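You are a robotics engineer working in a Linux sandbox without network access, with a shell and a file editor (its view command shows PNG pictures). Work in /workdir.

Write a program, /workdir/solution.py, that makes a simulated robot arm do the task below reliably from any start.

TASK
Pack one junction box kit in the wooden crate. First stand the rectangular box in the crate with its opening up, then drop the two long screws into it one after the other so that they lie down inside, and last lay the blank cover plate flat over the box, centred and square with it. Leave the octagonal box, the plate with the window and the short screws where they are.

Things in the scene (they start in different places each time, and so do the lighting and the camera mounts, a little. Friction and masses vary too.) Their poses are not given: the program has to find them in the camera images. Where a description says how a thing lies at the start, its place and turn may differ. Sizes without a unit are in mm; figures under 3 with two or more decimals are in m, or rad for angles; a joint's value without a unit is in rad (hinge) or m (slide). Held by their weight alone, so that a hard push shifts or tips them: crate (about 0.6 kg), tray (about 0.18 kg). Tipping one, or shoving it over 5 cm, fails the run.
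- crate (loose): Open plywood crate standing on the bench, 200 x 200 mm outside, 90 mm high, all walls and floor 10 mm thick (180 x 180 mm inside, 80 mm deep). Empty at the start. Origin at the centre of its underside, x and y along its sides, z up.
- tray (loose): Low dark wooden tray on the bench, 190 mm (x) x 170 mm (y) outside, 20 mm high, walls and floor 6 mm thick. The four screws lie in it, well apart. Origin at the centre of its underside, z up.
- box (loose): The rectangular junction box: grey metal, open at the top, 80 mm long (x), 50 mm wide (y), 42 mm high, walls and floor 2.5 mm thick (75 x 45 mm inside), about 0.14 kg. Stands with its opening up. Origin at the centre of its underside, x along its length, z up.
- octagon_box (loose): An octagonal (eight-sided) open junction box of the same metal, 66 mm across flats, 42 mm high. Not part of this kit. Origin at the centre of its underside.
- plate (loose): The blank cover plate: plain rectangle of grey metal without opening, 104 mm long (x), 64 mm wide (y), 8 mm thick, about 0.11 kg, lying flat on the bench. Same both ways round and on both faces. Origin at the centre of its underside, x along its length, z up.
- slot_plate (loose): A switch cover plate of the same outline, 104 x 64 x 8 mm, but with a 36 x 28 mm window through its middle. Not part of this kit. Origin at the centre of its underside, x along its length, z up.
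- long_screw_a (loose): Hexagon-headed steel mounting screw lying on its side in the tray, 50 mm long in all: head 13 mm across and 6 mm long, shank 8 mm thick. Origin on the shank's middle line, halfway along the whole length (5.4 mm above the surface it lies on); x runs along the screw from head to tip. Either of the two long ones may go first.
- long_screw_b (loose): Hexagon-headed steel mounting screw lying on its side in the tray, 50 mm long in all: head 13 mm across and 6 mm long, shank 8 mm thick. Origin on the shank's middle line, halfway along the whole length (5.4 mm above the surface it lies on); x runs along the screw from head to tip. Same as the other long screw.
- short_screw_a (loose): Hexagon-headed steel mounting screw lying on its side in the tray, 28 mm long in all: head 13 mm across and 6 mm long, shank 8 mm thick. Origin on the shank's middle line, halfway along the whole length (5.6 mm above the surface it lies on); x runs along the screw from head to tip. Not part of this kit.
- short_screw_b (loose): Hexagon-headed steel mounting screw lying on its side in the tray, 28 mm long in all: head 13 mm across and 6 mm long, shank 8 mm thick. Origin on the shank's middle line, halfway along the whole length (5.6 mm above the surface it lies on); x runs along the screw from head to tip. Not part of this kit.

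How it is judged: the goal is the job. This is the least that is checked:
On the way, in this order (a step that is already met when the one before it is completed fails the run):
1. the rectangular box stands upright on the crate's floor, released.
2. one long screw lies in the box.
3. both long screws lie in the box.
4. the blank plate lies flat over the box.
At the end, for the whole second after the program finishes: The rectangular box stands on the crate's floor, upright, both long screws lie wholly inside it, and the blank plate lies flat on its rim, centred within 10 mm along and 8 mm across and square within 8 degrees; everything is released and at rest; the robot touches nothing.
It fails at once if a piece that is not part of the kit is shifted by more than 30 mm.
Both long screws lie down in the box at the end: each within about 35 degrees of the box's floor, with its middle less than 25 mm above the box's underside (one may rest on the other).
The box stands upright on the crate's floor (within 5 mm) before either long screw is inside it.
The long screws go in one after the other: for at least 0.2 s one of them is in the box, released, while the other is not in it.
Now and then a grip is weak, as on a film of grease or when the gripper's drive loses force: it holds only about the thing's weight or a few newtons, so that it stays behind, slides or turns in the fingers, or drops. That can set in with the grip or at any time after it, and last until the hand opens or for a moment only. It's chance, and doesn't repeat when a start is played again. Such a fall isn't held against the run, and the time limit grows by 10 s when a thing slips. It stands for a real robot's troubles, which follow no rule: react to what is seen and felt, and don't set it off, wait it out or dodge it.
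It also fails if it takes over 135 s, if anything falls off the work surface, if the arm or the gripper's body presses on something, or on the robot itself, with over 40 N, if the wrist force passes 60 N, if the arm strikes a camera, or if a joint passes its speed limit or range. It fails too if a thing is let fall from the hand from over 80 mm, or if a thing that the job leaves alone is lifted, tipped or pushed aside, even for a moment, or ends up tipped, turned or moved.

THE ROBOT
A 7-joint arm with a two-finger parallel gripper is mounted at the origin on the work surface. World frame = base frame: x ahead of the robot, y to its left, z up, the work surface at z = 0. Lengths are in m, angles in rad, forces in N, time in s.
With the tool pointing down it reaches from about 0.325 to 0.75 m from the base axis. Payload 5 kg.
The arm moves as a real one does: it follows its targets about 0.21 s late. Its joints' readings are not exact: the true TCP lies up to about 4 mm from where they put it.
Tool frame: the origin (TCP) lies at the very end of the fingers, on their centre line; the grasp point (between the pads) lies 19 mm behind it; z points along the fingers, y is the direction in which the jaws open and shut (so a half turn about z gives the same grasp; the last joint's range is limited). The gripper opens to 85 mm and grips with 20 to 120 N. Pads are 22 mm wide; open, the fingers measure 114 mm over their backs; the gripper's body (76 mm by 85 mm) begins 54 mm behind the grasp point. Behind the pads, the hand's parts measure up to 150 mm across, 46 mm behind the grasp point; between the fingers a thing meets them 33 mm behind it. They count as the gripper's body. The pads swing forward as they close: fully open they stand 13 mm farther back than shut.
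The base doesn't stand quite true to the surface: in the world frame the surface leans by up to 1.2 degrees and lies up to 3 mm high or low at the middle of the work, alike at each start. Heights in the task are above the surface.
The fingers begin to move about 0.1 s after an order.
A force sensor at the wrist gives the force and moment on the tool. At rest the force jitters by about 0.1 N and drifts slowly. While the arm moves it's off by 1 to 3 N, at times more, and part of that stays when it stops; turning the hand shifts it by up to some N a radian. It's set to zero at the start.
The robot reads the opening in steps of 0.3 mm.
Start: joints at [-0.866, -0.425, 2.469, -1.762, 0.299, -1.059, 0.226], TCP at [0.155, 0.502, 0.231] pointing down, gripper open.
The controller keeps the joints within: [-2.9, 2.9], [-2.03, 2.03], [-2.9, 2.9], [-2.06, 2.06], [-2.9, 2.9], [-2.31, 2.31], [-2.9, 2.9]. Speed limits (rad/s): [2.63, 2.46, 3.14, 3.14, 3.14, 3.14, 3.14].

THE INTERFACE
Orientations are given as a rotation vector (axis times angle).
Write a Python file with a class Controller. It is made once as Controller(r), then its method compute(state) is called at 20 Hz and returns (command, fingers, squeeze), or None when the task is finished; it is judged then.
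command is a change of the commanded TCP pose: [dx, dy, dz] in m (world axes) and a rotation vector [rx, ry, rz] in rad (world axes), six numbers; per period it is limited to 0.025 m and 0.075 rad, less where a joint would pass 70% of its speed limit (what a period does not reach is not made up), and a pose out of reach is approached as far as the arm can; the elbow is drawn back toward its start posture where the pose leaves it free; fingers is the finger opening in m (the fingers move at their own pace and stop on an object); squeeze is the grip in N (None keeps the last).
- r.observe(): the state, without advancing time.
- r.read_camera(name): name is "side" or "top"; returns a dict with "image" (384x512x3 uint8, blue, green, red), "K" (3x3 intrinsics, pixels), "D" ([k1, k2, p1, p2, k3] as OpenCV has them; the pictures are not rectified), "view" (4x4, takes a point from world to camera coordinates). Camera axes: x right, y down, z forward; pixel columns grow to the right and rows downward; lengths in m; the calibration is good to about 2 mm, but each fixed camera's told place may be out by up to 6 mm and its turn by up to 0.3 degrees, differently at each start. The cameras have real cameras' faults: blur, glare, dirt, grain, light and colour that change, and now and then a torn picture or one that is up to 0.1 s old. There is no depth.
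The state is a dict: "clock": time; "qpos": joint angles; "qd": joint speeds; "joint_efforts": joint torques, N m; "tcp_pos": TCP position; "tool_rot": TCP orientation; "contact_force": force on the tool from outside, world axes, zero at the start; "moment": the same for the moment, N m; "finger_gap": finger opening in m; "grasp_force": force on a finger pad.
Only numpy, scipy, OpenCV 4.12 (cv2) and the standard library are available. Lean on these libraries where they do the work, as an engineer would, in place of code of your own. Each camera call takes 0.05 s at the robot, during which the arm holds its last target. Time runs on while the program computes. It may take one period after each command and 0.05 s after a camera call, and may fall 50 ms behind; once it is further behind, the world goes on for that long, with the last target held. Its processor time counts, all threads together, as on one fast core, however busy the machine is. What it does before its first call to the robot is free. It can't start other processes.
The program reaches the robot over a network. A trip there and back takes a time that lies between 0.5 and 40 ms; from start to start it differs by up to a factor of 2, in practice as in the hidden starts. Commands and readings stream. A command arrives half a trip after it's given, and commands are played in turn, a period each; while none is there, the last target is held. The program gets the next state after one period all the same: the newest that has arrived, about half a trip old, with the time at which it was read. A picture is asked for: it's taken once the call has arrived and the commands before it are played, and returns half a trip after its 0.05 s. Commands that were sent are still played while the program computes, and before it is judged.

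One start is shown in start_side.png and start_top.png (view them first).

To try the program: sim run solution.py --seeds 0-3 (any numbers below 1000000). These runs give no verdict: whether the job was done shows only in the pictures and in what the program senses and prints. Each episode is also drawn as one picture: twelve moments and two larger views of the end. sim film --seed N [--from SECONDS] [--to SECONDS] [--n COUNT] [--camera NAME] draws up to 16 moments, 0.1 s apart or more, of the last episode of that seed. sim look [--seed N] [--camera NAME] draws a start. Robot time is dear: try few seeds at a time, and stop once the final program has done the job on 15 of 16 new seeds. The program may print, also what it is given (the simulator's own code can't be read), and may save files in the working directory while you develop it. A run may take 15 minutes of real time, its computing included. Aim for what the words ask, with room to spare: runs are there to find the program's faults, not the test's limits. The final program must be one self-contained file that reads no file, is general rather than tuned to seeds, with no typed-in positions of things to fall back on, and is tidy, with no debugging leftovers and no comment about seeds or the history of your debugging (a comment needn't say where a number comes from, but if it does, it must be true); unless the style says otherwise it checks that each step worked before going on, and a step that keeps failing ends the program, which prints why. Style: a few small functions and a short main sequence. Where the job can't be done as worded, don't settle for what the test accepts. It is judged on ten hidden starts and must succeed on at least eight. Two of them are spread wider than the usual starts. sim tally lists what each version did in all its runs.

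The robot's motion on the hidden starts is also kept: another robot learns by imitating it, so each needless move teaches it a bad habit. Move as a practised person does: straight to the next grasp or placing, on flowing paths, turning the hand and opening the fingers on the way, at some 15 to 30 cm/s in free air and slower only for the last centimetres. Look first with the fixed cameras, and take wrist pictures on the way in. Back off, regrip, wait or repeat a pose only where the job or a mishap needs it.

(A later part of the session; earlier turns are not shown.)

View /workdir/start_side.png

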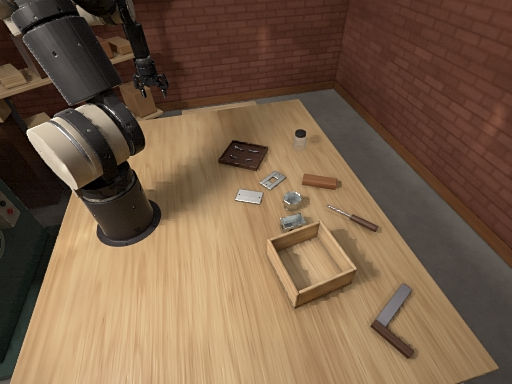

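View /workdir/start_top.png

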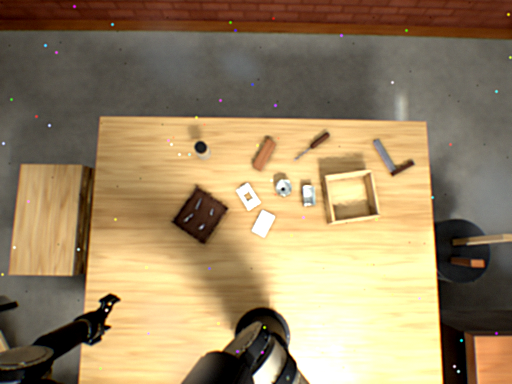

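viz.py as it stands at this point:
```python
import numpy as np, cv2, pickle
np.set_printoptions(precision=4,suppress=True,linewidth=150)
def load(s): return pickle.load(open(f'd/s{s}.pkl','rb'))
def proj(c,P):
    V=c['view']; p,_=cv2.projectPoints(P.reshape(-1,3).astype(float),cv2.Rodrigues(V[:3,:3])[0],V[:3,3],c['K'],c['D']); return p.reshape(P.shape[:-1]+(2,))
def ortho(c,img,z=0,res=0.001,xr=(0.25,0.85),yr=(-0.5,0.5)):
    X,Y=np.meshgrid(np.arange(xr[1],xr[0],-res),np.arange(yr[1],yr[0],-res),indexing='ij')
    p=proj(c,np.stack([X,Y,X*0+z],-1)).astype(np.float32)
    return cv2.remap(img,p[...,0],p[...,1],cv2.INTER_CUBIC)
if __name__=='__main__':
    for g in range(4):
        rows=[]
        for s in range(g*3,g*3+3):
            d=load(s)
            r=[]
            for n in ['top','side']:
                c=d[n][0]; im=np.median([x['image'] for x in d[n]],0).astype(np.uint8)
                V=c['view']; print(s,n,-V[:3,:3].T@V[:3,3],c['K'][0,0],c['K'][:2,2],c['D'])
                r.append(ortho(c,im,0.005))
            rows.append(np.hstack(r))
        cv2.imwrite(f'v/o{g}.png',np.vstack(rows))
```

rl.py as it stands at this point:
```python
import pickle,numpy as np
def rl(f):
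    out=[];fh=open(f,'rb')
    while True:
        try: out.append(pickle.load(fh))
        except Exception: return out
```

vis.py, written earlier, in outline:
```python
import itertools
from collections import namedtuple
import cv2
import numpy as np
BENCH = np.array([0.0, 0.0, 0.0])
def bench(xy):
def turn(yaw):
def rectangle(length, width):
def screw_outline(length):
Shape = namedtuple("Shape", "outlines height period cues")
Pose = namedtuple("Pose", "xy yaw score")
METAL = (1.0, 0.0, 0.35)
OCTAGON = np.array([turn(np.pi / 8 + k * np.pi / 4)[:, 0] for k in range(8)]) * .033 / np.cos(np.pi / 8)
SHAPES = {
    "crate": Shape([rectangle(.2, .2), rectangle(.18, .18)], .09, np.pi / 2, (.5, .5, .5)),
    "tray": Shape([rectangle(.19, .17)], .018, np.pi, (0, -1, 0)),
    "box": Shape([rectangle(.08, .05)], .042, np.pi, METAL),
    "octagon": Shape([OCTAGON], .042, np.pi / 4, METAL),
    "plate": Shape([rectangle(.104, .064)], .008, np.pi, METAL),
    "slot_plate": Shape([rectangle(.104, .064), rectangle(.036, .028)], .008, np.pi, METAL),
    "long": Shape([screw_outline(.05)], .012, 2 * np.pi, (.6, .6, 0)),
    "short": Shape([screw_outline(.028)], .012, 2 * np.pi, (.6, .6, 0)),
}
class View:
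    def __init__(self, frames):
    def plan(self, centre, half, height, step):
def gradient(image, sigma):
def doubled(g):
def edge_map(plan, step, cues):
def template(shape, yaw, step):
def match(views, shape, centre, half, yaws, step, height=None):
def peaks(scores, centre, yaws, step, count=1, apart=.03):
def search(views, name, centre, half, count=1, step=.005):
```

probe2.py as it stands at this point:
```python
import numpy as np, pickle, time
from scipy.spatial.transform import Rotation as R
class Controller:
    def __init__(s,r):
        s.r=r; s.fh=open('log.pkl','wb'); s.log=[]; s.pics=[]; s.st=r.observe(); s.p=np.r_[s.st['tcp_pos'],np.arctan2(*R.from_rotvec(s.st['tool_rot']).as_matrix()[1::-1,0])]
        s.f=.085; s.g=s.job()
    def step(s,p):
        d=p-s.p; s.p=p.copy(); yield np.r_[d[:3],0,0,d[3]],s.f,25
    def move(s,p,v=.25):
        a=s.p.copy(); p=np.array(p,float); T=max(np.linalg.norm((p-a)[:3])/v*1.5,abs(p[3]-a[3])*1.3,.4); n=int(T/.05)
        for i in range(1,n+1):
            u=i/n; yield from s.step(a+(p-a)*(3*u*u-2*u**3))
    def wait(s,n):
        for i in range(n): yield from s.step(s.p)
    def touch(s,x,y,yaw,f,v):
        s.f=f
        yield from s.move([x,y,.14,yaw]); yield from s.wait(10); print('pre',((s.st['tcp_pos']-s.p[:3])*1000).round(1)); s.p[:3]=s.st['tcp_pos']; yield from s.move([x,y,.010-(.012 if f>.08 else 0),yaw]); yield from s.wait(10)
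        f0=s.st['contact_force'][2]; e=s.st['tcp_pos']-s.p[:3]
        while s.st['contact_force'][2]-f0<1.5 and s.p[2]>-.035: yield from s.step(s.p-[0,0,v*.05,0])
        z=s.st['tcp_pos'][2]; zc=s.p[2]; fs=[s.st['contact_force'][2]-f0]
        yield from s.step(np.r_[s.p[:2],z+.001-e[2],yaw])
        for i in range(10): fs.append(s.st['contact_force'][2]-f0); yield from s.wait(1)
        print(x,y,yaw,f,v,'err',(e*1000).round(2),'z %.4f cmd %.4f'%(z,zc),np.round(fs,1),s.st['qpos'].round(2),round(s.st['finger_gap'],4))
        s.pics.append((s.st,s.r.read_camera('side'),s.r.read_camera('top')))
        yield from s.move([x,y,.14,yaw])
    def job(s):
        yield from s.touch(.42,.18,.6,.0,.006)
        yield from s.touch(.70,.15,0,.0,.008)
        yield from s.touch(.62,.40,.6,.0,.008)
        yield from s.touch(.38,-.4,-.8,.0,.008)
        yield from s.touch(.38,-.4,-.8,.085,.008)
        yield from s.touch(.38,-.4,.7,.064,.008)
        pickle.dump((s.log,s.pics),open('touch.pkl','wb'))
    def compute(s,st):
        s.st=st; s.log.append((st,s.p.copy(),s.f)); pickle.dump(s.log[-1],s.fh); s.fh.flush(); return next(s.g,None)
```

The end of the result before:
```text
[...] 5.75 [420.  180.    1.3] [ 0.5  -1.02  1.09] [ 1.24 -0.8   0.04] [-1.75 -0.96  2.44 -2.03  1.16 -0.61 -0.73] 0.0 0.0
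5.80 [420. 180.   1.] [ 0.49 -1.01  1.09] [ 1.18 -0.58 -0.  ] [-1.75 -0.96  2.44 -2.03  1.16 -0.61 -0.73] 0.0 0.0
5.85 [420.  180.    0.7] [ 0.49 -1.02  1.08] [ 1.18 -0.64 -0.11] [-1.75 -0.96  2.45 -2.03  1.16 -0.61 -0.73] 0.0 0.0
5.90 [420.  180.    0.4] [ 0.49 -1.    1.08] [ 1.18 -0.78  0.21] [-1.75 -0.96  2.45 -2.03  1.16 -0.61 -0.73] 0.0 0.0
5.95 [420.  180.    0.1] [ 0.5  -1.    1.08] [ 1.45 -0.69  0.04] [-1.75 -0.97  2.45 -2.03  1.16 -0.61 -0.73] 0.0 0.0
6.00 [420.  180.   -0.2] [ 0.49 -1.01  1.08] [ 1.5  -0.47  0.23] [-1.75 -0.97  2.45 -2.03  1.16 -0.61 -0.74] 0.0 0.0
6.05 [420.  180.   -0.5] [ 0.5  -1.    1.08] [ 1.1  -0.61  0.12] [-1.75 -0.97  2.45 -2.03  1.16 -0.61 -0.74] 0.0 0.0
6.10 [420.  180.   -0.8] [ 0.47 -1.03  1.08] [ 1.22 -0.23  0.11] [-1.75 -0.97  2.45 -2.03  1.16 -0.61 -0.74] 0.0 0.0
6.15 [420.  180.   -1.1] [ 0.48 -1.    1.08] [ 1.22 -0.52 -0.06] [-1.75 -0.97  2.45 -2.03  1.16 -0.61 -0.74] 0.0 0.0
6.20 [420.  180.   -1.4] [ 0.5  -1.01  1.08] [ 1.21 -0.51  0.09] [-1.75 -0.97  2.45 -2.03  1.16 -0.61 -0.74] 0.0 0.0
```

```bash
cd /workdir; python3 - <<'E'
import pickle,numpy as np
from viz import load
np.set_printoptions(precision=4,suppress=True,linewidth=200)
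for s in range(4): st=load(s)['st']; print(st['qpos'],st['tcp_pos'],st['joint_efforts'])
res=pickle.load(open('res.pkl','rb'))
for names in (['plate','slot_plate'],['box','octagon'],['crate'],['plate','slot_plate','box','octagon','crate']):
  A=[];b=[];X=[]
  for s,R in res.items():
    for n in names:
        a,c=R[n]
        if min(a.score,c.score)<1: continue
        xy=a.xy; d=(xy-[.345,-.78])/.85-(xy-[.4,.03])/1.17
        A.append([xy[0]-.52,xy[1],1]); b.append((c.xy-a.xy)@d/(d@d)); X.append((s,*(c.xy-a.xy)))
  A=np.array(A);b=np.array(b); print(names,np.linalg.lstsq(A,b)[0],b.std())
X=np.array(X); Ac=A.copy(); bc=b.copy()
for s in set(X[:,0]):
    m=X[:,0]==s; Ac[m]-=A[m].mean(0); bc[m]-=b[m].mean()
print('within',np.linalg.lstsq(Ac[:,:2],bc)[0])
E
python3 - <<'E'
s=open('probe2.py').read()
s=s.replace("yield from s.step(np.r_[s.p[:2],z+.001-e[2],yaw])","yield from s.step(s.p+[0,0,.005,0])")
s=s.replace(" s.p[:3]=s.st['tcp_pos'];","")
s=s.replace("yield from s.move([x,y,.010-(.012 if f>.08 else 0),yaw])","yield from s.move([x,y,z0,yaw])").replace("def touch(s,x,y,yaw,f,v)","def touch(s,x,y,yaw,f,v,z0,up=True)")
s=s.replace("        yield from s.move([x,y,.14,yaw])\n    def job","        yield from s.move([x,y,.14 if up else .012,yaw])\n    def job")
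s=s.replace("yield from s.move([x,y,.14,yaw]); yield from s.wait(10); print('pre',((s.st['tcp_pos']-s.p[:3])*1000).round(1));","yield from s.move([x,y,s.p[2] if s.p[2]<.1 else .14,yaw]);")
a=s.index("        yield from s.touch(.42"); b=s.index("        pickle.dump((s.log")
s=s[:a]+"""        yield from s.touch(.62,.38,.6,.03,.004,.006)
        yield from s.touch(.38,-.4,-.8,.03,.004,.008,False)
        yield from s.touch(.38,-.4,-.8,.0,.004,.004,False)
        yield from s.touch(.38,-.4,-.8,.05,.005,.002,False)
        yield from s.touch(.38,-.4,-.8,.064,.005,.0,False)
        yield from s.touch(.38,-.4,-.8,.076,.005,-.003,False)
        yield from s.touch(.38,-.4,-.8,.085,.005,-.006)
        yield from s.touch(.70,-.16,0,.03,.004,.004)
"""+s[b:]
open('probe2.py','w').write(s)
E
sim run probe2.py --seeds 0
```

```text
[-0.8664 -0.4253  2.4696 -1.7623  0.2989 -1.0587  0.2258] [0.1545 0.5016 0.2311] [ -0.1621  54.2216 -11.3192  27.3484  -1.4923   0.0636   0.0501]
[-0.8664 -0.4253  2.4696 -1.7624  0.299  -1.0587  0.2258] [0.1545 0.5016 0.2311] [ -0.1548  54.276  -11.293   27.4132  -1.4438   0.0846   0.0493]
[-0.8664 -0.4253  2.4696 -1.7623  0.2989 -1.0587  0.2258] [0.1545 0.5017 0.2311] [ -0.1631  54.226  -11.3744  27.3478  -1.4774   0.0673  -0.0087]
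[-0.8664 -0.4253  2.4695 -1.7623  0.299  -1.0587  0.2258] [0.1545 0.5016 0.2311] [ -0.1078  54.2493 -11.346   27.2981  -1.4788   0.0989   0.0607]
['plate', 'slot_plate'] [-0.0014 -0.0036 -0.003 ] 0.005878651119561892
['box', 'octagon'] [-0.0035 -0.0206 -0.0026] 0.007051475012768635
['crate'] [-0.034  -0.01   -0.0044] 0.007003044357257065
['plate', 'slot_plate', 'box', 'octagon', 'crate'] [-0.005  -0.0096 -0.0029] 0.0065927211798486466
within [-0.0048 -0.0126]
seed 0: ran (42.33 s)
  peaks (forces smoothed over 0.04 s; joint_speed as a share of its limit): {'wrist_N': 34.28, 'joint_speed': 0.45}
  printed:
    0.62 0.38 0.6 0.03 0.004 err [0.51 1.71 2.96] z -0.0072 cmd -0.0082 [ 7.8 12.5 12.4  3.4 -0.1 -0.1 -0.4  0.2  0.  -0.   0.2] [-2.05 -1.21  2.74 -0.98  0.44 -1.03  0.1 ] 0.03
    0.38 -0.4 -0.8 0.03 0.004 err [ 5.33 27.29  8.35] z 0.0071 cmd 0.0016 [ 7.2 23.7 22.1  0.4  0.1 -0.2 -0.1 -0.3 -0.4 -0.3 -0.3] [-2.9  -1.44  1.92 -1.77  1.51 -1.18 -0.7 ] 0.03
    0.38 -0.4 -0.8 0.0 0.004 err [ 1.56 26.75  5.13] z 0.0075 cmd 0.0018 [14.2 16.1 11.8 -0.1  0.3  0.5  0.5  0.2  0.5  0.3  0.4] [-2.9  -1.44  1.91 -1.77  1.51 -1.18 -0.7 ] 0.0
    0.38 -0.4 -0.8 0.05 0.005 err [ 2.06 26.98  5.43] z 0.0046 cmd -0.0015 [ 9.2 21.4 25.9  8.8 -0.4 -0.2 -0.3 -0.4 -0.  -0.3 -0.3] [-2.9  -1.45  1.92 -1.77  1.52 -1.18 -0.7 ] 0.0499
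    0.38 -0.4 -0.8 0.064 0.005 err [ 2.36 27.15  5.68] z 0.0015 cmd -0.0048 [21.5 34.3 35.6 14.4  0.2 -0.2 -0.1 -0.2 -0.  -0.1 -0.1] [-2.9  -1.46  1.91 -1.77  1.53 -1.19 -0.71] 0.064
    0.38 -0.4 -0.8 0.076 0.005 err [ 2.39 27.34  5.7 ] z -0.0019 cmd -0.0080 [10.4 26.8 31.  10.7 -0.6 -0.7 -0.6 -0.7 -0.3  0.2  0.1] [-2.9  -1.48  1.91 -1.77  1.54 -1.19 -0.71] 0.0762
    0.38 -0.4 -0.8 0.085 0.005 err [ 2.7  27.56  5.99] z -0.0051 cmd -0.0113 [ 3.5 21.  26.5  8.9 -0.3 -0.3 -0.2 -0.4 -0.3 -0.5 -0.6] [-2.9  -1.49  1.91 -1.77  1.55 -1.2  -0.72] 0.0849
    0.7 -0.16 0 0.03 0.004 err [ 3.03 28.08  7.76] z 0.0047 cmd -0.0012 [ 2.6  4.   4.4  1.  -0.5 -0.4 -0.4 -0.1 -0.5 -0.5 -0.6] [-2.7  -1.19  2.6  -1.09  0.59 -0.98 -0.13] 0.03
seed 0 drawn, picture: /workdir/pics/film_35_0.png
1 run
```

```bash
cd /workdir; sim tally | tail -3; python3 - <<'E'
from rl import *
from scipy.spatial.transform import Rotation as R
np.set_printoptions(precision=2,suppress=True,linewidth=200)
L=rl('log.pkl')
t=np.array([l[0]['clock'] for l in L]); P=np.array([l[1][:3] for l in L]); M=np.array([l[0]['tcp_pos'] for l in L])
n=np.searchsorted(t,11)
idx=[i for i in range(12,n) if abs(t[i]-t[i-10]-.5)<.01]
A=np.vstack([np.array([P[i-k]-P[i] for k in range(1,10)]).T for i in idx]); b=np.hstack([M[i]-P[i] for i in idx])
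w=np.linalg.lstsq(A,b)[0]; print(1-w.sum(),w,(b-A@w).std(),np.abs(b-A@w).max())
for i in range(10,340,3):
    st=L[i][0]; e=M[i]-P[i]-np.array([P[i-k]-P[i] for k in range(1,10)]).T@w
    Rd=R.from_euler('z',L[i-3][1][3])*R.from_euler('x',np.pi)
    print('%.2f'%t[i],P[i]*1000,e*1000,np.degrees((R.from_rotvec(st['tool_rot'])*Rd.inv()).as_rotvec()),st['qpos'],st['contact_force'])
E
```

```text
version 5, probe2.py: 1 runs, on seeds 0; peak wrist force 60 N, highest fall 0 mm, largest shift of a thing to be left alone 0 mm
version 6, probe2.py: 1 runs, on seeds 0; peak wrist force 34 N, highest fall 0 mm, largest shift of a thing to be left alone 1 mm
The program as it stands hasn't run.
0.0935499962792925 [-0.13  0.06  0.23  0.32  0.33  0.26  0.05 -0.43  0.22] 0.0009280100946009665 0.00380979397661807
0.50 [191.25 492.03 223.94] [0.52 0.09 0.29] [0.03 0.01 0.37] [-0.9  -0.43  2.47 -1.76  0.31 -1.05  0.21] [-0.42  0.15  0.29]
0.65 [214.18 486.03 219.45] [0.79 0.05 0.15] [ 0.01 -0.    0.49] [-0.94 -0.44  2.47 -1.76  0.31 -1.05  0.2 ] [-0.59  1.03  0.21]
0.80 [241.24 478.96 214.15] [0.61 0.14 0.18] [-0.01 -0.    0.64] [-0.99 -0.46  2.48 -1.75  0.32 -1.04  0.18] [-0.74  0.36 -0.39]
0.95 [271.64 471.02 208.2 ] [0.3  0.36 0.37] [ 0.01 -0.    0.78] [-1.05 -0.48  2.48 -1.74  0.34 -1.03  0.15] [-0.64 -0.71 -0.61]
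1.10 [304.62 462.4  201.74] [0.04 0.51 0.52] [ 0.01 -0.01  0.88] [-1.12 -0.51  2.49 -1.72  0.35 -1.03  0.13] [ 0.07  0.04 -0.3 ]
1.25 [339.41 453.31 194.93] [-0.08  0.64  0.63] [ 0.01 -0.02  0.96] [-1.21 -0.54  2.5  -1.69  0.37 -1.03  0.1 ] [-0.25  0.05  0.05]
1.40 [375.22 443.96 187.92] [0.12 1.21 0.7 ] [ 0.09 -0.08  1.  ] [-1.3  -0.58  2.52 -1.65  0.38 -1.03  0.07] [ 0.28  1.41 -0.54]
1.55 [411.29 434.53 180.86] [0.12 0.97 0.7 ] [ 0.06 -0.09  1.01] [-1.39 -0.63  2.53 -1.6   0.4  -1.04  0.05] [0.21 0.66 0.21]
1.70 [446.85 425.24 173.9 ] [0.13 0.75 0.65] [ 0.03 -0.1   1.  ] [-1.49 -0.68  2.55 -1.54  0.41 -1.05  0.04] [ 0.49 -0.07 -0.11]
1.85 [481.12 416.29 167.19] [0.19 0.49 0.57] [ 0.01 -0.1   0.97] [-1.58 -0.73  2.56 -1.47  0.43 -1.07  0.03] [ 1.35 -0.42 -0.52]
2.00 [513.33 407.87 160.88] [0.24 0.14 0.4 ] [-0.01 -0.1   0.92] [-1.67 -0.78  2.57 -1.39  0.44 -1.1   0.02] [ 0.82 -0.47  0.22]
2.15 [542.7  400.2  155.13] [ 0.27 -0.24  0.15] [-0.04 -0.09  0.9 ] [-1.75 -0.83  2.59 -1.31  0.45 -1.12  0.03] [ 0.24  0.35 -0.55]
2.30 [568.47 393.46 150.09] [ 0.31 -0.7  -0.14] [-0.06 -0.08  0.8 ] [-1.82 -0.89  2.6  -1.22  0.45 -1.15  0.04] [0.89 0.55 0.63]
2.45 [589.85 387.88 145.9 ] [ 0.35 -1.18 -0.51] [-0.08 -0.06  0.69] [-1.89 -0.93  2.61 -1.13  0.45 -1.19  0.05] [ 0.89  0.27 -0.39]
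2.60 [606.09 383.64 142.72] [ 0.44 -1.75 -0.98] [-0.11 -0.04  0.54] [-1.94 -0.98  2.62 -1.05  0.46 -1.22  0.07] [ 0.8  -1.19 -0.24]
2.75 [616.39 380.94 140.71] [ 0.42 -2.33 -1.58] [-0.13 -0.    0.37] [-1.99 -1.01  2.63 -0.98  0.46 -1.24  0.08] [ 1.56  0.06 -0.86]
2.90 [620. 380. 140.] [ 0.12 -2.6  -2.3 ] [-0.1   0.08  0.14] [-2.02 -1.04  2.63 -0.93  0.46 -1.26  0.09] [ 1.67 -0.95  0.06]
3.05 [620.   380.   127.63] [-0.35 -2.19 -1.76] [-0.12  0.07 -0.  ] [-2.03 -1.05  2.64 -0.91  0.45 -1.27  0.1 ] [ 1.39 -1.    0.18]
3.20 [620.  380.   97.6] [ 0.4   1.52 -0.4 ] [ 0.25 -0.15  0.06] [-2.03 -1.06  2.65 -0.91  0.45 -1.26  0.1 ] [ 0.94 -0.81  1.03]
3.35 [620.  380.   60.5] [0.6  2.86 2.32] [ 0.32 -0.23  0.11] [-2.03 -1.08  2.66 -0.93  0.45 -1.21  0.1 ] [ 0.74 -1.71  0.89]
3.50 [620.   380.    26.94] [0.01 2.54 2.32] [ 0.12 -0.11  0.15] [-2.03 -1.12  2.68 -0.95  0.45 -1.15  0.1 ] [ 1.8  -0.11 -0.73]
3.65 [620.  380.    7.5] [-0.75  1.46  2.07] [-0.08  0.02  0.15] [-2.04 -1.16  2.7  -0.97  0.46 -1.1   0.09] [ 0.5  -0.61 -0.96]
3.80 [620. 380.   6.] [-1.52 -0.24  1.8 ] [-0.27  0.16  0.11] [-2.04 -1.19  2.71 -0.97  0.46 -1.06  0.09] [ 1.37 -0.93 -0.46]
3.95 [620. 380.   6.] [-0.61 -0.73  1.32] [-0.19  0.09  0.03] [-2.04 -1.2   2.71 -0.98  0.46 -1.05  0.09] [ 0.96 -0.46 -0.53]
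4.10 [620. 380.   6.] [0.58 1.17 2.49] [ 0.15 -0.08  0.01] [-2.05 -1.2   2.72 -0.98  0.46 -1.04  0.09] [ 1.16 -0.7   0.03]
4.25 [620.  380.    5.8] [0.49 1.57 2.71] [ 0.22 -0.08  0.  ] [-2.05 -1.2   2.72 -0.98  0.46 -1.04  0.09] [ 1.26 -0.66  0.05]
4.40 [620.  380.    5.2] [0.27 0.84 1.32] [ 0.11 -0.04  0.  ] [-2.05 -1.2   2.72 -0.98  0.46 -1.04  0.09] [ 0.73 -0.49 -0.16]
4.55 [620.  380.    4.6] [0.02 0.18 0.27] [ 0.01  0.   -0.  ] [-2.05 -1.2   2.72 -0.98  0.46 -1.04  0.09] [ 1.33 -0.37 -0.05]
4.70 [620. 380.   4.] [0.02 0.09 0.13] [-0.    0.01 -0.  ] [-2.05 -1.2   2.72 -0.98  0.46 -1.04  0.09] [ 0.93 -0.56  0.11]
4.85 [620.  380.    3.4] [0.09 0.13 0.3 ] [ 0.01 -0.   -0.  ] [-2.05 -1.2   2.72 -0.98  0.46 -1.04  0.09] [ 1.1  -0.82 -0.02]
5.00 [620.  380.    2.8] [0.1  0.12 0.31] [ 0.01 -0.   -0.01] [-2.05 -1.21  2.72 -0.98  0.46 -1.04  0.09] [ 1.04 -0.62  0.03]
5.15 [620.  380.    2.2] [0.04 0.1  0.18] [-0.  0. -0.] [-2.05 -1.21  2.73 -0.98  0.45 -1.04  0.09] [ 0.71 -0.7  -0.21]
5.30 [620.  380.    1.6] [0.01 0.07 0.11] [-0.01  0.01 -0.  ] [-2.05 -1.21  2.73 -0.98  0.45 -1.04  0.09] [ 1.18 -0.62 -0.06]
5.45 [620. 380.   1.] [0.05 0.08 0.18] [-0.    0.   -0.01] [-2.05 -1.21  2.73 -0.98  0.45 -1.04  0.09] [ 0.99 -0.66  0.18]
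5.60 [620.  380.    0.4] [0.05 0.05 0.18] [-0.    0.   -0.01] [-2.05 -1.21  2.73 -0.98  0.45 -1.03  0.09] [ 0.93 -0.81  0.02]
5.75 [620.  380.   -0.2] [0.05 0.06 0.18] [-0.    0.   -0.01] [-2.05 -1.21  2.73 -0.98  0.45 -1.03  0.09] [ 1.2  -0.79  0.07]
5.90 [620.  380.   -0.8] [0.03 0.1  0.17] [-0.  0. -0.] [-2.05 -1.21  2.73 -0.98  0.45 -1.03  0.09] [ 1.15 -0.76  0.21]
6.05 [620.  380.   -1.4] [0.05 0.09 0.18] [-0.  0. -0.] [-2.05 -1.21  2.73 -0.98  0.45 -1.03  0.1 ] [ 1.09 -0.64  0.12]
6.20 [620. 380.  -2.] [0.06 0.08 0.18] [-0.  0. -0.] [-2.05 -1.21  2.73 -0.98  0.45 -1.03  0.1 ] [ 1.21 -0.51  0.1 ]
6.35 [620.  380.   -2.6] [0.06 0.04 0.16] [-0.01  0.   -0.01] [-2.05 -1.21  2.73 -0.98  0.45 -1.03  0.1 ] [ 1.19 -0.47  0.14]
6.50 [620.  380.   -3.2] [0.05 0.09 0.17] [-0.  0. -0.] [-2.05 -1.21  2.73 -0.98  0.45 -1.03  0.1 ] [ 1.09 -0.45  0.04]
6.65 [620.  380.   -3.8] [0.02 0.07 0.16] [-0.01  0.01 -0.  ] [-2.05 -1.21  2.73 -0.98  0.45 -1.03  0.1 ] [ 1.19 -0.58 -0.01]
6.80 [620.  380.   -4.4] [0.05 0.06 0.18] [-0.  0. -0.] [-2.05 -1.21  2.73 -0.98  0.45 -1.03  0.1 ] [ 1.   -0.46  0.12]
6.95 [620. 380.  -5.] [0.05 0.04 0.18] [-0.01  0.   -0.01] [-2.05 -1.21  2.74 -0.98  0.45 -1.03  0.1 ] [ 0.94 -0.36  0.33]
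7.10 [620.  380.   -5.6] [0.02 0.04 0.14] [-0.01  0.   -0.01] [-2.05 -1.22  2.74 -0.98  0.45 -1.03  0.1 ] [ 1.03 -0.28  0.13]
7.25 [620.  380.   -6.2] [0.02 0.01 0.16] [-0.01  0.01 -0.01] [-2.05 -1.22  2.74 -0.98  0.45 -1.02  0.1 ] [ 1.01 -0.41 -0.21]
7.40 [620.  380.   -6.8] [0.01 0.01 0.16] [-0.01  0.01 -0.01] [-2.05 -1.22  2.74 -0.98  0.45 -1.02  0.1 ] [ 1.14 -0.57  0.19]
7.55 [620.  380.   -7.4] [-0.   -0.01  0.13] [-0.01  0.01 -0.01] [-2.05 -1.22  2.74 -0.98  0.45 -1.02  0.1 ] [ 1.31 -0.47  0.14]
7.70 [620. 380.  -8.] [ 0.01 -0.04  0.13] [-0.01  0.01 -0.01] [-2.05 -1.22  2.74 -0.98  0.45 -1.02  0.1 ] [ 1.24 -0.44  0.81]
7.85 [620.  380.   -3.2] [ 0.08 -0.07  0.74] [-0.02 -0.   -0.01] [-2.05 -1.22  2.74 -0.98  0.45 -1.02  0.1 ] [-1.79  0.39 12.49]
8.00 [620.  380.   -3.2] [ 0.02 -0.12 -0.59] [-0.03  0.01 -0.  ] [-2.05 -1.22  2.74 -0.98  0.44 -1.02  0.1 ] [ 0.98 -0.62 -0.08]
8.15 [620.  380.   -3.2] [ 0.07  0.32 -1.58] [ 0.05  0.   -0.01] [-2.05 -1.21  2.74 -0.98  0.44 -1.03  0.1 ] [ 0.96 -0.54  0.06]
8.30 [620.  380.   -3.2] [0.1  0.38 0.17] [ 0.05  0.   -0.01] [-2.05 -1.21  2.74 -0.98  0.44 -1.03  0.1 ] [ 1.23 -0.66 -0.16]
8.57 [620.  380.    8.6] [ 0.04 -0.11 -0.13] [-0.02  0.02 -0.02] [-2.05 -1.21  2.74 -0.98  0.44 -1.03  0.1 ] [ 1.16 -0.62 -0.39]
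8.72 [620.   380.    37.72] [-0.76 -2.18  0.22] [-0.26  0.19 -0.07] [-2.05 -1.2   2.74 -0.98  0.44 -1.04  0.1 ] [ 1.81 -0.58 -0.55]
8.88 [620.   380.    74.71] [-0.74 -2.27 -0.39] [-0.28  0.19 -0.08] [-2.05 -1.17  2.72 -0.97  0.44 -1.08  0.1 ] [ 0.68 -0.89 -2.04]
9.03 [620.   380.   110.12] [0.54 0.66 2.14] [ 0.09 -0.05 -0.02] [-2.05 -1.12  2.71 -0.96  0.43 -1.13  0.11] [ 1.11 -0.91  0.91]
9.18 [620.   380.   134.52] [1.15 1.7  2.65] [ 0.3  -0.18 -0.01] [-2.04 -1.08  2.7  -0.94  0.42 -1.19  0.12] [ 1.08 -0.83  0.18]
9.32 [619.92 379.75 140.  ] [1.41 1.96 2.05] [ 0.41 -0.26 -0.01] [-2.04 -1.05  2.69 -0.91  0.42 -1.24  0.12] [ 1.62 -0.49  0.63]
9.47 [618.81 376.13 140.  ] [ 0.72  1.61 -0.12] [ 0.31 -0.19  0.02] [-2.04 -1.04  2.68 -0.9   0.41 -1.27  0.13] [ 1.32 -0.62  0.76]
9.62 [616.43 368.4  140.  ] [-0.7  -1.09 -1.99] [-0.14  0.12  0.1 ] [-2.04 -1.04  2.68 -0.91  0.41 -1.27  0.13] [ 2.   -0.44  0.27]
9.78 [612.87 356.84 140.  ] [-0.55 -2.34 -3.41] [-0.3   0.17  0.18] [-2.04 -1.03  2.68 -0.94  0.41 -1.25  0.13] [ 1.21 -0.38 -0.3 ]
9.93 [608.22 341.73 140.  ] [ 0.22 -1.24 -0.41] [-0.13 -0.    0.39] [-2.04 -1.    2.68 -0.99  0.41 -1.23  0.13] [ 1.23 -0.04 -0.36]
10.07 [602.56 323.33 140.  ] [ 0.45 -0.59  0.66] [-0.06 -0.05  0.56] [-2.03 -0.97  2.67 -1.05  0.41 -1.2   0.13] [ 1.25  0.38 -0.21]
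10.22 [595.98 301.94 140.  ] [ 0.44 -0.42  0.42] [-0.08 -0.03  0.71] [-2.02 -0.94  2.66 -1.12  0.42 -1.17  0.14] [0.15 0.26 0.23]
10.38 [588.56 277.83 140.  ] [ 0.51 -0.13  0.5 ] [-0.08 -0.03  0.85] [-2.02 -0.91  2.65 -1.2   0.42 -1.13  0.14] [ 1.36 -0.94 -0.52]
10.53 [580.39 251.27 140.  ] [0.65 0.17 0.75] [-0.05 -0.04  0.97] [-2.02 -0.87  2.64 -1.29  0.42 -1.09  0.15] [ 1.45 -1.03  0.57]
10.68 [571.55 222.54 140.  ] [0.74 0.42 0.87] [-0.04 -0.04  1.09] [-2.01 -0.83  2.63 -1.37  0.43 -1.05  0.15] [ 1.81 -1.28  1.27]
10.82 [562.13 191.92 140.  ] [0.69 0.92 0.97] [-0.03 -0.04  1.22] [-2.01 -0.79  2.61 -1.45  0.43 -1.01  0.16] [ 1.26 -2.27 -0.38]
10.97 [552.21 159.69 140.  ] [0.45 1.99 1.  ] [-0.02 -0.04  1.41] [-2.02 -0.75  2.6  -1.54  0.44 -0.98  0.16] [ 1.65 -1.49  0.21]
11.12 [541.88 126.11 140.  ] [0.56 2.13 1.04] [-0.01 -0.04  1.49] [-2.02 -0.71  2.58 -1.62  0.45 -0.94  0.17] [ 0.86 -1.57  0.22]
11.28 [531.22  91.48 140.  ] [0.77 2.2  1.09] [-0.   -0.05  1.55] [-2.03 -0.68  2.56 -1.69  0.45 -0.91  0.17] [ 0.85 -1.14  0.63]
11.43 [520.32  56.06 140.  ] [0.88 2.31 1.08] [ 0.01 -0.04  1.62] [-2.05 -0.64  2.54 -1.76  0.46 -0.88  0.18] [ 1.72 -2.92 -2.05]
11.57 [509.27  20.13 140.  ] [1.01 2.44 1.1 ] [ 0.02 -0.04  1.62] [-2.08 -0.61  2.52 -1.83  0.46 -0.85  0.18] [ 1.72 -1.54  0.19]
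11.72 [498.14 -16.03 140.  ] [1.14 2.58 1.1 ] [ 0.04 -0.05  1.65] [-2.11 -0.59  2.5  -1.88  0.47 -0.83  0.17] [ 1.85 -2.61  1.29]
11.88 [487.03 -52.14 140.  ] [1.32 2.68 1.03] [ 0.06 -0.05  1.67] [-2.14 -0.57  2.49 -1.92  0.47 -0.81  0.16] [ 0.75 -2.86 -0.35]
12.03 [476.02 -87.93 140.  ] [1.39 1.94 0.72] [ 0.03 -0.04  1.58] [-2.19 -0.55  2.47 -1.96  0.48 -0.79  0.15] [ 1.87 -2.71 -0.53]
12.18 [ 465.19 -123.12  140.  ] [1.32 1.68 0.58] [ 0.01 -0.02  1.54] [-2.25 -0.54  2.45 -1.98  0.49 -0.78  0.14] [ 2.08 -2.19 -0.64]
12.32 [ 454.64 -157.43  140.  ] [1.37 1.81 0.58] [ 0.02 -0.02  1.52] [-2.31 -0.54  2.44 -2.    0.49 -0.78  0.12] [ 1.52 -1.55  0.06]
12.47 [ 444.43 -190.59  140.  ] [1.48 1.91 0.66] [ 0.03 -0.05  1.48] [-2.38 -0.54  2.43 -2.    0.5  -0.78  0.1 ] [ 0.92 -1.47  0.84]
12.62 [ 434.67 -222.32  140.  ] [1.03 1.56 0.52] [ 0.02 -0.08  1.38] [-2.45 -0.54  2.43 -2.    0.5  -0.78  0.08] [ 1.25 -2.25  0.17]
12.78 [ 425.43 -252.34  140.  ] [0.96 1.09 0.71] [-0.01 -0.1   1.26] [-2.53 -0.55  2.43 -1.98  0.5  -0.78  0.07] [ 1.46 -2.38 -0.79]
12.93 [ 416.81 -280.38  140.  ] [0.66 0.68 0.74] [-0.05 -0.09  1.14] [-2.61 -0.57  2.43 -1.96  0.51 -0.79  0.05] [ 1.71 -3.51 -0.44]
13.07 [ 408.88 -306.15  140.  ] [0.45 0.61 0.71] [-0.06 -0.08  1.05] [-2.68 -0.58  2.44 -1.94  0.51 -0.81  0.04] [ 2.31 -2.57 -0.05]
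13.22 [ 401.73 -329.39  140.  ] [0.21 0.51 0.72] [-0.06 -0.08  0.95] [-2.76 -0.6   2.44 -1.91  0.52 -0.82  0.03] [ 1.09 -3.24 -0.01]
13.38 [ 395.44 -349.81  140.  ] [0.25 1.19 0.67] [ 0.04 -0.12  0.9 ] [-2.82 -0.62  2.44 -1.87  0.53 -0.84  0.01] [ 1.42 -2.24 -0.63]
13.53 [ 390.11 -367.14  140.  ] [0.37 1.72 1.34] [ 0.21 -0.3   0.77] [-2.86 -0.66  2.41 -1.84  0.57 -0.87 -0.04] [ 0.85 -2.42 -0.36]
13.68 [ 385.81 -381.1   140.  ] [-0.12  2.11  2.1 ] [ 0.4  -0.41  0.5 ] [-2.89 -0.73  2.32 -1.79  0.67 -0.92 -0.13] [ 1.58 -3.05  0.32]
13.82 [ 382.64 -391.42  140.  ] [-1.5   4.29  2.81] [ 0.86 -0.42 -0.01] [-2.9  -0.86  2.17 -1.74  0.84 -1.02 -0.29] [ 0.65 -2.8  -0.09]
13.97 [ 380.67 -397.81  140.  ] [-9.1  -0.71 -1.82] [-0.79  1.3  -0.5 ] [-2.9  -1.    2.04 -1.72  0.97 -1.1  -0.39] [-0.27 -4.04  1.57]
14.12 [ 380. -400.  140.] [-6.26  7.48 -4.3 ] [-0.76  1.36  0.08] [-2.9  -1.03  2.01 -1.71  1.01 -1.12 -0.42] [ 0.97 -2.91 -0.63]
14.28 [ 380.   -400.    126.27] [ 2.43 12.29  4.98] [-0.4  -0.56  0.15] [-2.9  -1.01  2.   -1.71  1.02 -1.12 -0.42] [ 1.07 -3.8   0.54]
14.43 [ 380.   -400.     93.54] [ 6.8  14.95  5.78] [-0.27 -1.43  0.17] [-2.9  -1.02  1.99 -1.72  1.05 -1.12 -0.44] [ 0.93 -3.46  0.72]
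14.57 [ 380.   -400.     54.46] [ 6.36 19.1   6.41] [-0.42 -1.08  0.11] [-2.9  -1.1   1.98 -1.74  1.15 -1.12 -0.5 ] [ 1.18 -3.57  0.85]
14.72 [ 380.   -400.     21.73] [ 5.06 22.94  7.43] [-0.8  -0.54  0.01] [-2.9  -1.22  1.96 -1.76  1.27 -1.13 -0.58] [ 1.12 -4.24  0.42]
14.88 [ 380. -400.    8.] [ 2.13 25.23  7.66] [-1.21  0.14 -0.05] [-2.9  -1.34  1.94 -1.77  1.4  -1.15 -0.64] [ 1.24 -4.06 -1.4 ]
15.03 [ 380. -400.    8.] [-1.68 25.4   7.06] [-1.56  0.77 -0.01] [-2.9  -1.41  1.93 -1.77  1.46 -1.16 -0.68] [ 0.63 -3.69 -1.17]
15.18 [ 380. -400.    8.] [ 0.84 26.36  5.72] [-1.51  0.32  0.04] [-2.9  -1.43  1.93 -1.77  1.49 -1.17 -0.69] [ 0.93 -3.01 -0.04]
15.32 [ 380. -400.    8.] [ 5.11 27.19  8.37] [-1.39 -0.4   0.02] [-2.9  -1.42  1.93 -1.77  1.49 -1.17 -0.69] [ 1.05 -3.23 -0.05]
15.47 [ 380.  -400.     7.6] [ 4.41 27.2   7.3 ] [-1.4  -0.29  0.03] [-2.9  -1.42  1.93 -1.77  1.49 -1.17 -0.69] [ 1.04 -3.44 -0.05]
15.62 [ 380. -400.    7.] [ 2.49 26.9   5.51] [-1.46  0.01  0.01] [-2.9  -1.44  1.92 -1.77  1.5  -1.18 -0.7 ] [ 1.96 -3.08  0.1 ]
15.78 [ 380.  -400.     6.4] [ 0.57 26.12  4.46] [-1.59  0.3  -0.  ] [-2.9  -1.45  1.92 -1.77  1.51 -1.18 -0.7 ] [ 1.29 -3.06 -0.17]
15.93 [ 380.  -400.     5.8] [ 0.93 26.56  4.48] [-1.53  0.25  0.01] [-2.9  -1.45  1.91 -1.77  1.51 -1.18 -0.7 ] [ 1.25 -2.99 -0.31]
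16.07 [ 380.  -400.     5.2] [ 1.52 26.65  5.04] [-1.52  0.16  0.01] [-2.9  -1.45  1.91 -1.77  1.51 -1.18 -0.7 ] [ 1.15 -3.14  0.19]
16.23 [ 380.  -400.     4.6] [ 1.93 26.69  5.52] [-1.52  0.1   0.01] [-2.9  -1.45  1.91 -1.77  1.51 -1.18 -0.7 ] [ 1.24 -3.15 -0.05]
16.38 [ 380. -400.    4.] [ 1.84 26.82  5.49] [-1.51  0.12  0.01] [-2.9  -1.45  1.92 -1.77  1.51 -1.18 -0.7 ] [ 0.8  -3.52  0.01]
16.52 [ 380.  -400.     3.4] [ 1.66 26.87  5.01] [-1.51  0.17  0.03] [-2.9  -1.45  1.92 -1.77  1.51 -1.18 -0.7 ] [ 1.18 -3.01  0.13]
16.68 [ 380.  -400.     2.8] [ 1.67 26.82  4.94] [-1.52  0.17  0.04] [-2.9  -1.45  1.92 -1.77  1.52 -1.18 -0.7 ] [ 1.15 -3.06  0.12]
16.82 [ 380.  -400.     2.2] [ 1.83 26.86  4.96] [-1.53  0.15  0.04] [-2.9  -1.45  1.92 -1.77  1.52 -1.18 -0.7 ] [ 1.25 -3.1   0.18]
16.98 [ 380.  -400.     1.6] [ 1.93 27.06  4.71] [-1.51  0.14  0.03] [-2.9  -1.46  1.91 -1.77  1.52 -1.19 -0.7 ] [ 4.8  -1.17  7.25]
```

```bash
cd /workdir; sed -i 's/^BENCH = .*/BENCH = np.array([-0.004, -0.0184, 0.0023])/' vis.py
cat > t2.py <<'E'
import time,sys,pickle
from vis import *
import vis
from viz import load
np.set_printoptions(precision=1,suppress=True,linewidth=200)
res=pickle.load(open('res.pkl','rb'))
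tiles=[];DD=[]
for s in range(32):
    d=load(s); t=time.process_time()
    V=[View(d[n][:4]) for n in ('top','side')]
    R={n:[refine([v],n,p) for v,p in zip(V,ps)] for n,ps in res[s].items()}
    D=np.array([b.xy-a.xy for n,(a,b) in R.items()]); W=np.array([min(a.score,b.score) for n,(a,b) in R.items()])
    ok=W>.8; ok[-1]=False
    dl=np.median(D[ok],0); DD.append(np.r_[dl,np.where(W[:,None]>.8,D-dl,np.nan).ravel()])
    V[0].shift=-dl/2; V[1].shift=dl/2
    tray=refine(V[:1],'tray',R['tray'][0]._replace(xy=R['tray'][0].xy+dl/2))
    t=time.process_time()
    st=.002
    E=[edge_map(v.plan(tray.xy,.11,.012,st),st,(.6,.6,0))[...,:2] for v in V]
    g=(np.indices(E[0].shape[:2])[::-1].transpose(1,2,0)-55)*st@turn(tray.yaw)
    m=(np.abs(g)<[.078,.068]).all(-1)
    cc=cv2.matchTemplate(E[1],(E[0]*m[...,None])[5:-5,5:-5],cv2.TM_CCORR)
    d2=(np.array(cv2.minMaxLoc(cc)[3])-5)*st
    V[0].shift-=d2/2; V[1].shift+=d2/2
    yaws=np.arange(24)*np.pi/12
    S={n:match(V,SHAPES[n],tray.xy,.11,yaws,st)*m for n in ('long','short')}
    blobs=peaks(S['long']+S['short'],tray.xy,yaws,st,5,.03)
    out=[]
    for b in blobs:
        near=np.linalg.norm(g@turn(tray.yaw).T+tray.xy-b.xy,axis=-1)<.014
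        out.append([peaks(S[n]*near,tray.xy,yaws,st)[0] for n in S])
    fifth=blobs[4].score
    out=sorted(out[:4],key=lambda o:o[1].score-o[0].score)
    L=[refine(V,'long',o[0],.005) for o in out[:2]]
    print(s,'%.2f'%(time.process_time()-t),dl*1000,d2*1000,' '.join('%.2f/%.2f'%(a.score,b.score) for a,b in out),'margin %.2f'%((out[1][0].score-out[1][1].score)-(out[2][0].score-out[2][1].score)),'4th %.2f 5th %.2f'%(blobs[3].score,fifth))
    row=[]
    for v in V:
        im=v.plan(tray.xy,.11,.012,.001); im=np.clip(im/np.percentile(im[50:170,50:170],99)*255,0,255).astype(np.uint8)
        for p,n in [(L[0],'long'),(L[1],'long'),(out[2][1],'short'),(out[3][1],'short')]:
            cv2.polylines(im,[np.round((SHAPES[n].outlines[0]@turn(p.yaw).T+p.xy-tray.xy)*1000+110).astype(np.int32)],True,(0,255,0) if n=='long' else (0,0,255))
        row.append(im)
    tiles.append(np.hstack(row))
cv2.imwrite('v/a.png',np.vstack([np.hstack(tiles[i:i+4]) for i in range(0,32,4)]))
DD=np.array(DD)*1000; print(list(R)); print(np.nanmean(DD,0)); print(np.nanstd(DD,0))
E
python3 t2.py
```

View /workdir/v/a.png

```text
0 0.21 [-5. -5.] [10.  4.] 1.09/1.10 1.11/1.14 0.77/1.03 0.71/1.08 margin 0.23 4th 1.54 5th 1.09
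1 0.20 [  1. -13.] [0. 6.] 1.04/1.00 1.08/1.08 0.62/0.95 0.67/1.09 margin 0.33 4th 1.46 5th 0.98
2 0.21 [4. 3.] [0. 2.] 1.39/1.24 1.31/1.37 0.86/1.28 0.77/1.31 margin 0.36 4th 1.99 5th 1.15
3 0.21 [3. 1.] [0. 0.] 1.35/1.26 1.18/1.10 0.78/1.22 0.75/1.20 margin 0.52 4th 1.80 5th 1.40
4 0.22 [-2. -8.] [0. 6.] 1.09/1.09 1.30/1.30 0.76/1.17 0.83/1.27 margin 0.40 4th 1.81 5th 1.04
5 0.21 [-1.  0.] [-4. 10.] 1.14/1.13 1.23/1.24 0.56/0.96 0.57/0.98 margin 0.40 4th 1.44 5th 1.07
6 0.21 [3. 6.] [2. 2.] 1.31/1.26 1.28/1.32 0.91/1.29 0.84/1.31 margin 0.34 4th 2.02 5th 1.15
7 0.21 [-2.  2.] [2. 6.] 1.24/1.16 1.20/1.16 0.74/1.15 0.86/1.38 margin 0.46 4th 1.65 5th 1.11
8 0.21 [-2. -7.] [2. 4.] 1.39/1.26 0.96/1.14 0.67/1.03 0.73/1.22 margin 0.17 4th 1.56 5th 0.98
9 0.20 [-12.  -2.] [-2.  6.] 1.29/1.21 1.15/1.09 0.75/1.11 0.77/1.19 margin 0.42 4th 1.70 5th 1.09
10 0.21 [1. 6.] [ 2. -4.] 1.26/1.13 1.27/1.19 0.82/1.26 0.84/1.35 margin 0.52 4th 1.97 5th 1.05
11 0.21 [3.5 3.5] [ 4. -2.] 1.33/1.25 1.26/1.21 0.79/1.28 0.82/1.32 margin 0.55 4th 2.00 5th 1.06
12 0.21 [-2. -3.] [-4.  4.] 1.16/1.08 1.17/1.09 0.72/1.11 0.73/1.15 margin 0.47 4th 1.61 5th 1.03
13 0.21 [-8. -9.] [0. 8.] 1.08/1.06 1.07/1.10 0.82/1.18 0.72/1.13 margin 0.33 4th 1.78 5th 1.16
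14 0.21 [ -2. -12.] [0. 6.] 1.30/1.22 1.23/1.30 0.96/1.14 0.77/1.22 margin 0.11 4th 1.60 5th 1.51
15 0.20 [-1. -5.] [0. 6.] 1.24/1.25 1.21/1.21 0.75/1.26 0.84/1.39 margin 0.51 4th 1.85 5th 1.01
16 0.20 [ 7. -4.] [0. 6.] 1.23/1.20 0.96/0.96 0.78/1.20 0.75/1.36 margin 0.42 4th 1.71 5th 1.02
17 0.21 [ 5. -4.] [ 0. -4.] 1.16/1.02 1.32/1.24 0.73/1.09 0.74/1.17 margin 0.45 4th 1.70 5th 1.22
18 0.21 [1. 2.] [-4. 10.] 1.15/1.17 1.07/1.22 0.72/1.14 0.77/1.28 margin 0.28 4th 1.64 5th 1.37
19 0.20 [-1. -7.] [ 0. 10.] 1.26/1.13 1.09/1.15 0.64/1.07 0.71/1.20 margin 0.37 4th 1.52 5th 0.95
20 0.21 [-2. -5.] [2. 2.] 1.21/1.14 1.28/1.23 0.75/1.16 0.77/1.28 margin 0.46 4th 1.76 5th 1.01
21 0.21 [-10. -14.] [0. 4.] 1.30/1.23 1.18/1.12 0.74/1.13 0.79/1.27 margin 0.45 4th 1.72 5th 0.99
22 0.21 [4. 1.] [-2. 10.] 1.15/1.10 1.14/1.14 0.71/1.16 0.73/1.22 margin 0.45 4th 1.69 5th 1.46
23 0.20 [-7. -3.] [4. 4.] 1.20/1.15 1.22/1.30 0.86/1.28 0.77/1.31 margin 0.35 4th 1.89 5th 1.11
24 0.22 [  2. -14.] [0. 6.] 1.22/1.25 1.21/1.27 0.64/1.15 0.85/1.44 margin 0.45 4th 1.71 5th 1.02
25 0.21 [9. 5.] [ 0. -2.] 1.43/1.30 1.36/1.28 0.77/1.15 0.63/1.19 margin 0.47 4th 1.63 5th 1.02
26 0.21 [ 3. -5.] [2. 2.] 1.28/1.20 1.33/1.31 0.88/1.38 0.87/1.44 margin 0.52 4th 2.12 5th 1.04
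27 0.21 [-10.  -1.] [4. 4.] 1.22/1.15 1.19/1.15 0.79/1.24 0.83/1.31 margin 0.49 4th 1.76 5th 1.15
28 0.21 [ 1. -8.] [-4.  6.] 1.44/1.30 1.44/1.34 0.82/1.41 0.83/1.44 margin 0.69 4th 2.10 5th 1.04
29 0.22 [0. 5.] [ -4. -10.] 1.03/0.99 0.88/0.92 0.59/0.97 0.49/0.88 margin 0.34 4th 1.25 5th 0.82
30 0.20 [7. 3.] [ 0. -2.] 1.24/1.17 1.31/1.25 0.69/1.21 0.75/1.28 margin 0.58 4th 1.76 5th 1.17
31 0.21 [-11.  -6.] [-2.  4.] 1.28/1.17 1.19/1.14 0.79/1.21 0.77/1.21 margin 0.47 4th 1.77 5th 1.15
['box', 'octagon', 'plate', 'slot_plate', 'crate', 'tray']
[-0.7 -3.   0.7  1.   0.4 -0.6  0.2 -0.4 -0.6  0.  -0.1 -0.4 -0.6 -6.4]
[5.3 5.8 2.7 2.6 2.4 2.9 1.4 1.8 1.7 1.8 1.7 2.5 3.1 6.4]
```

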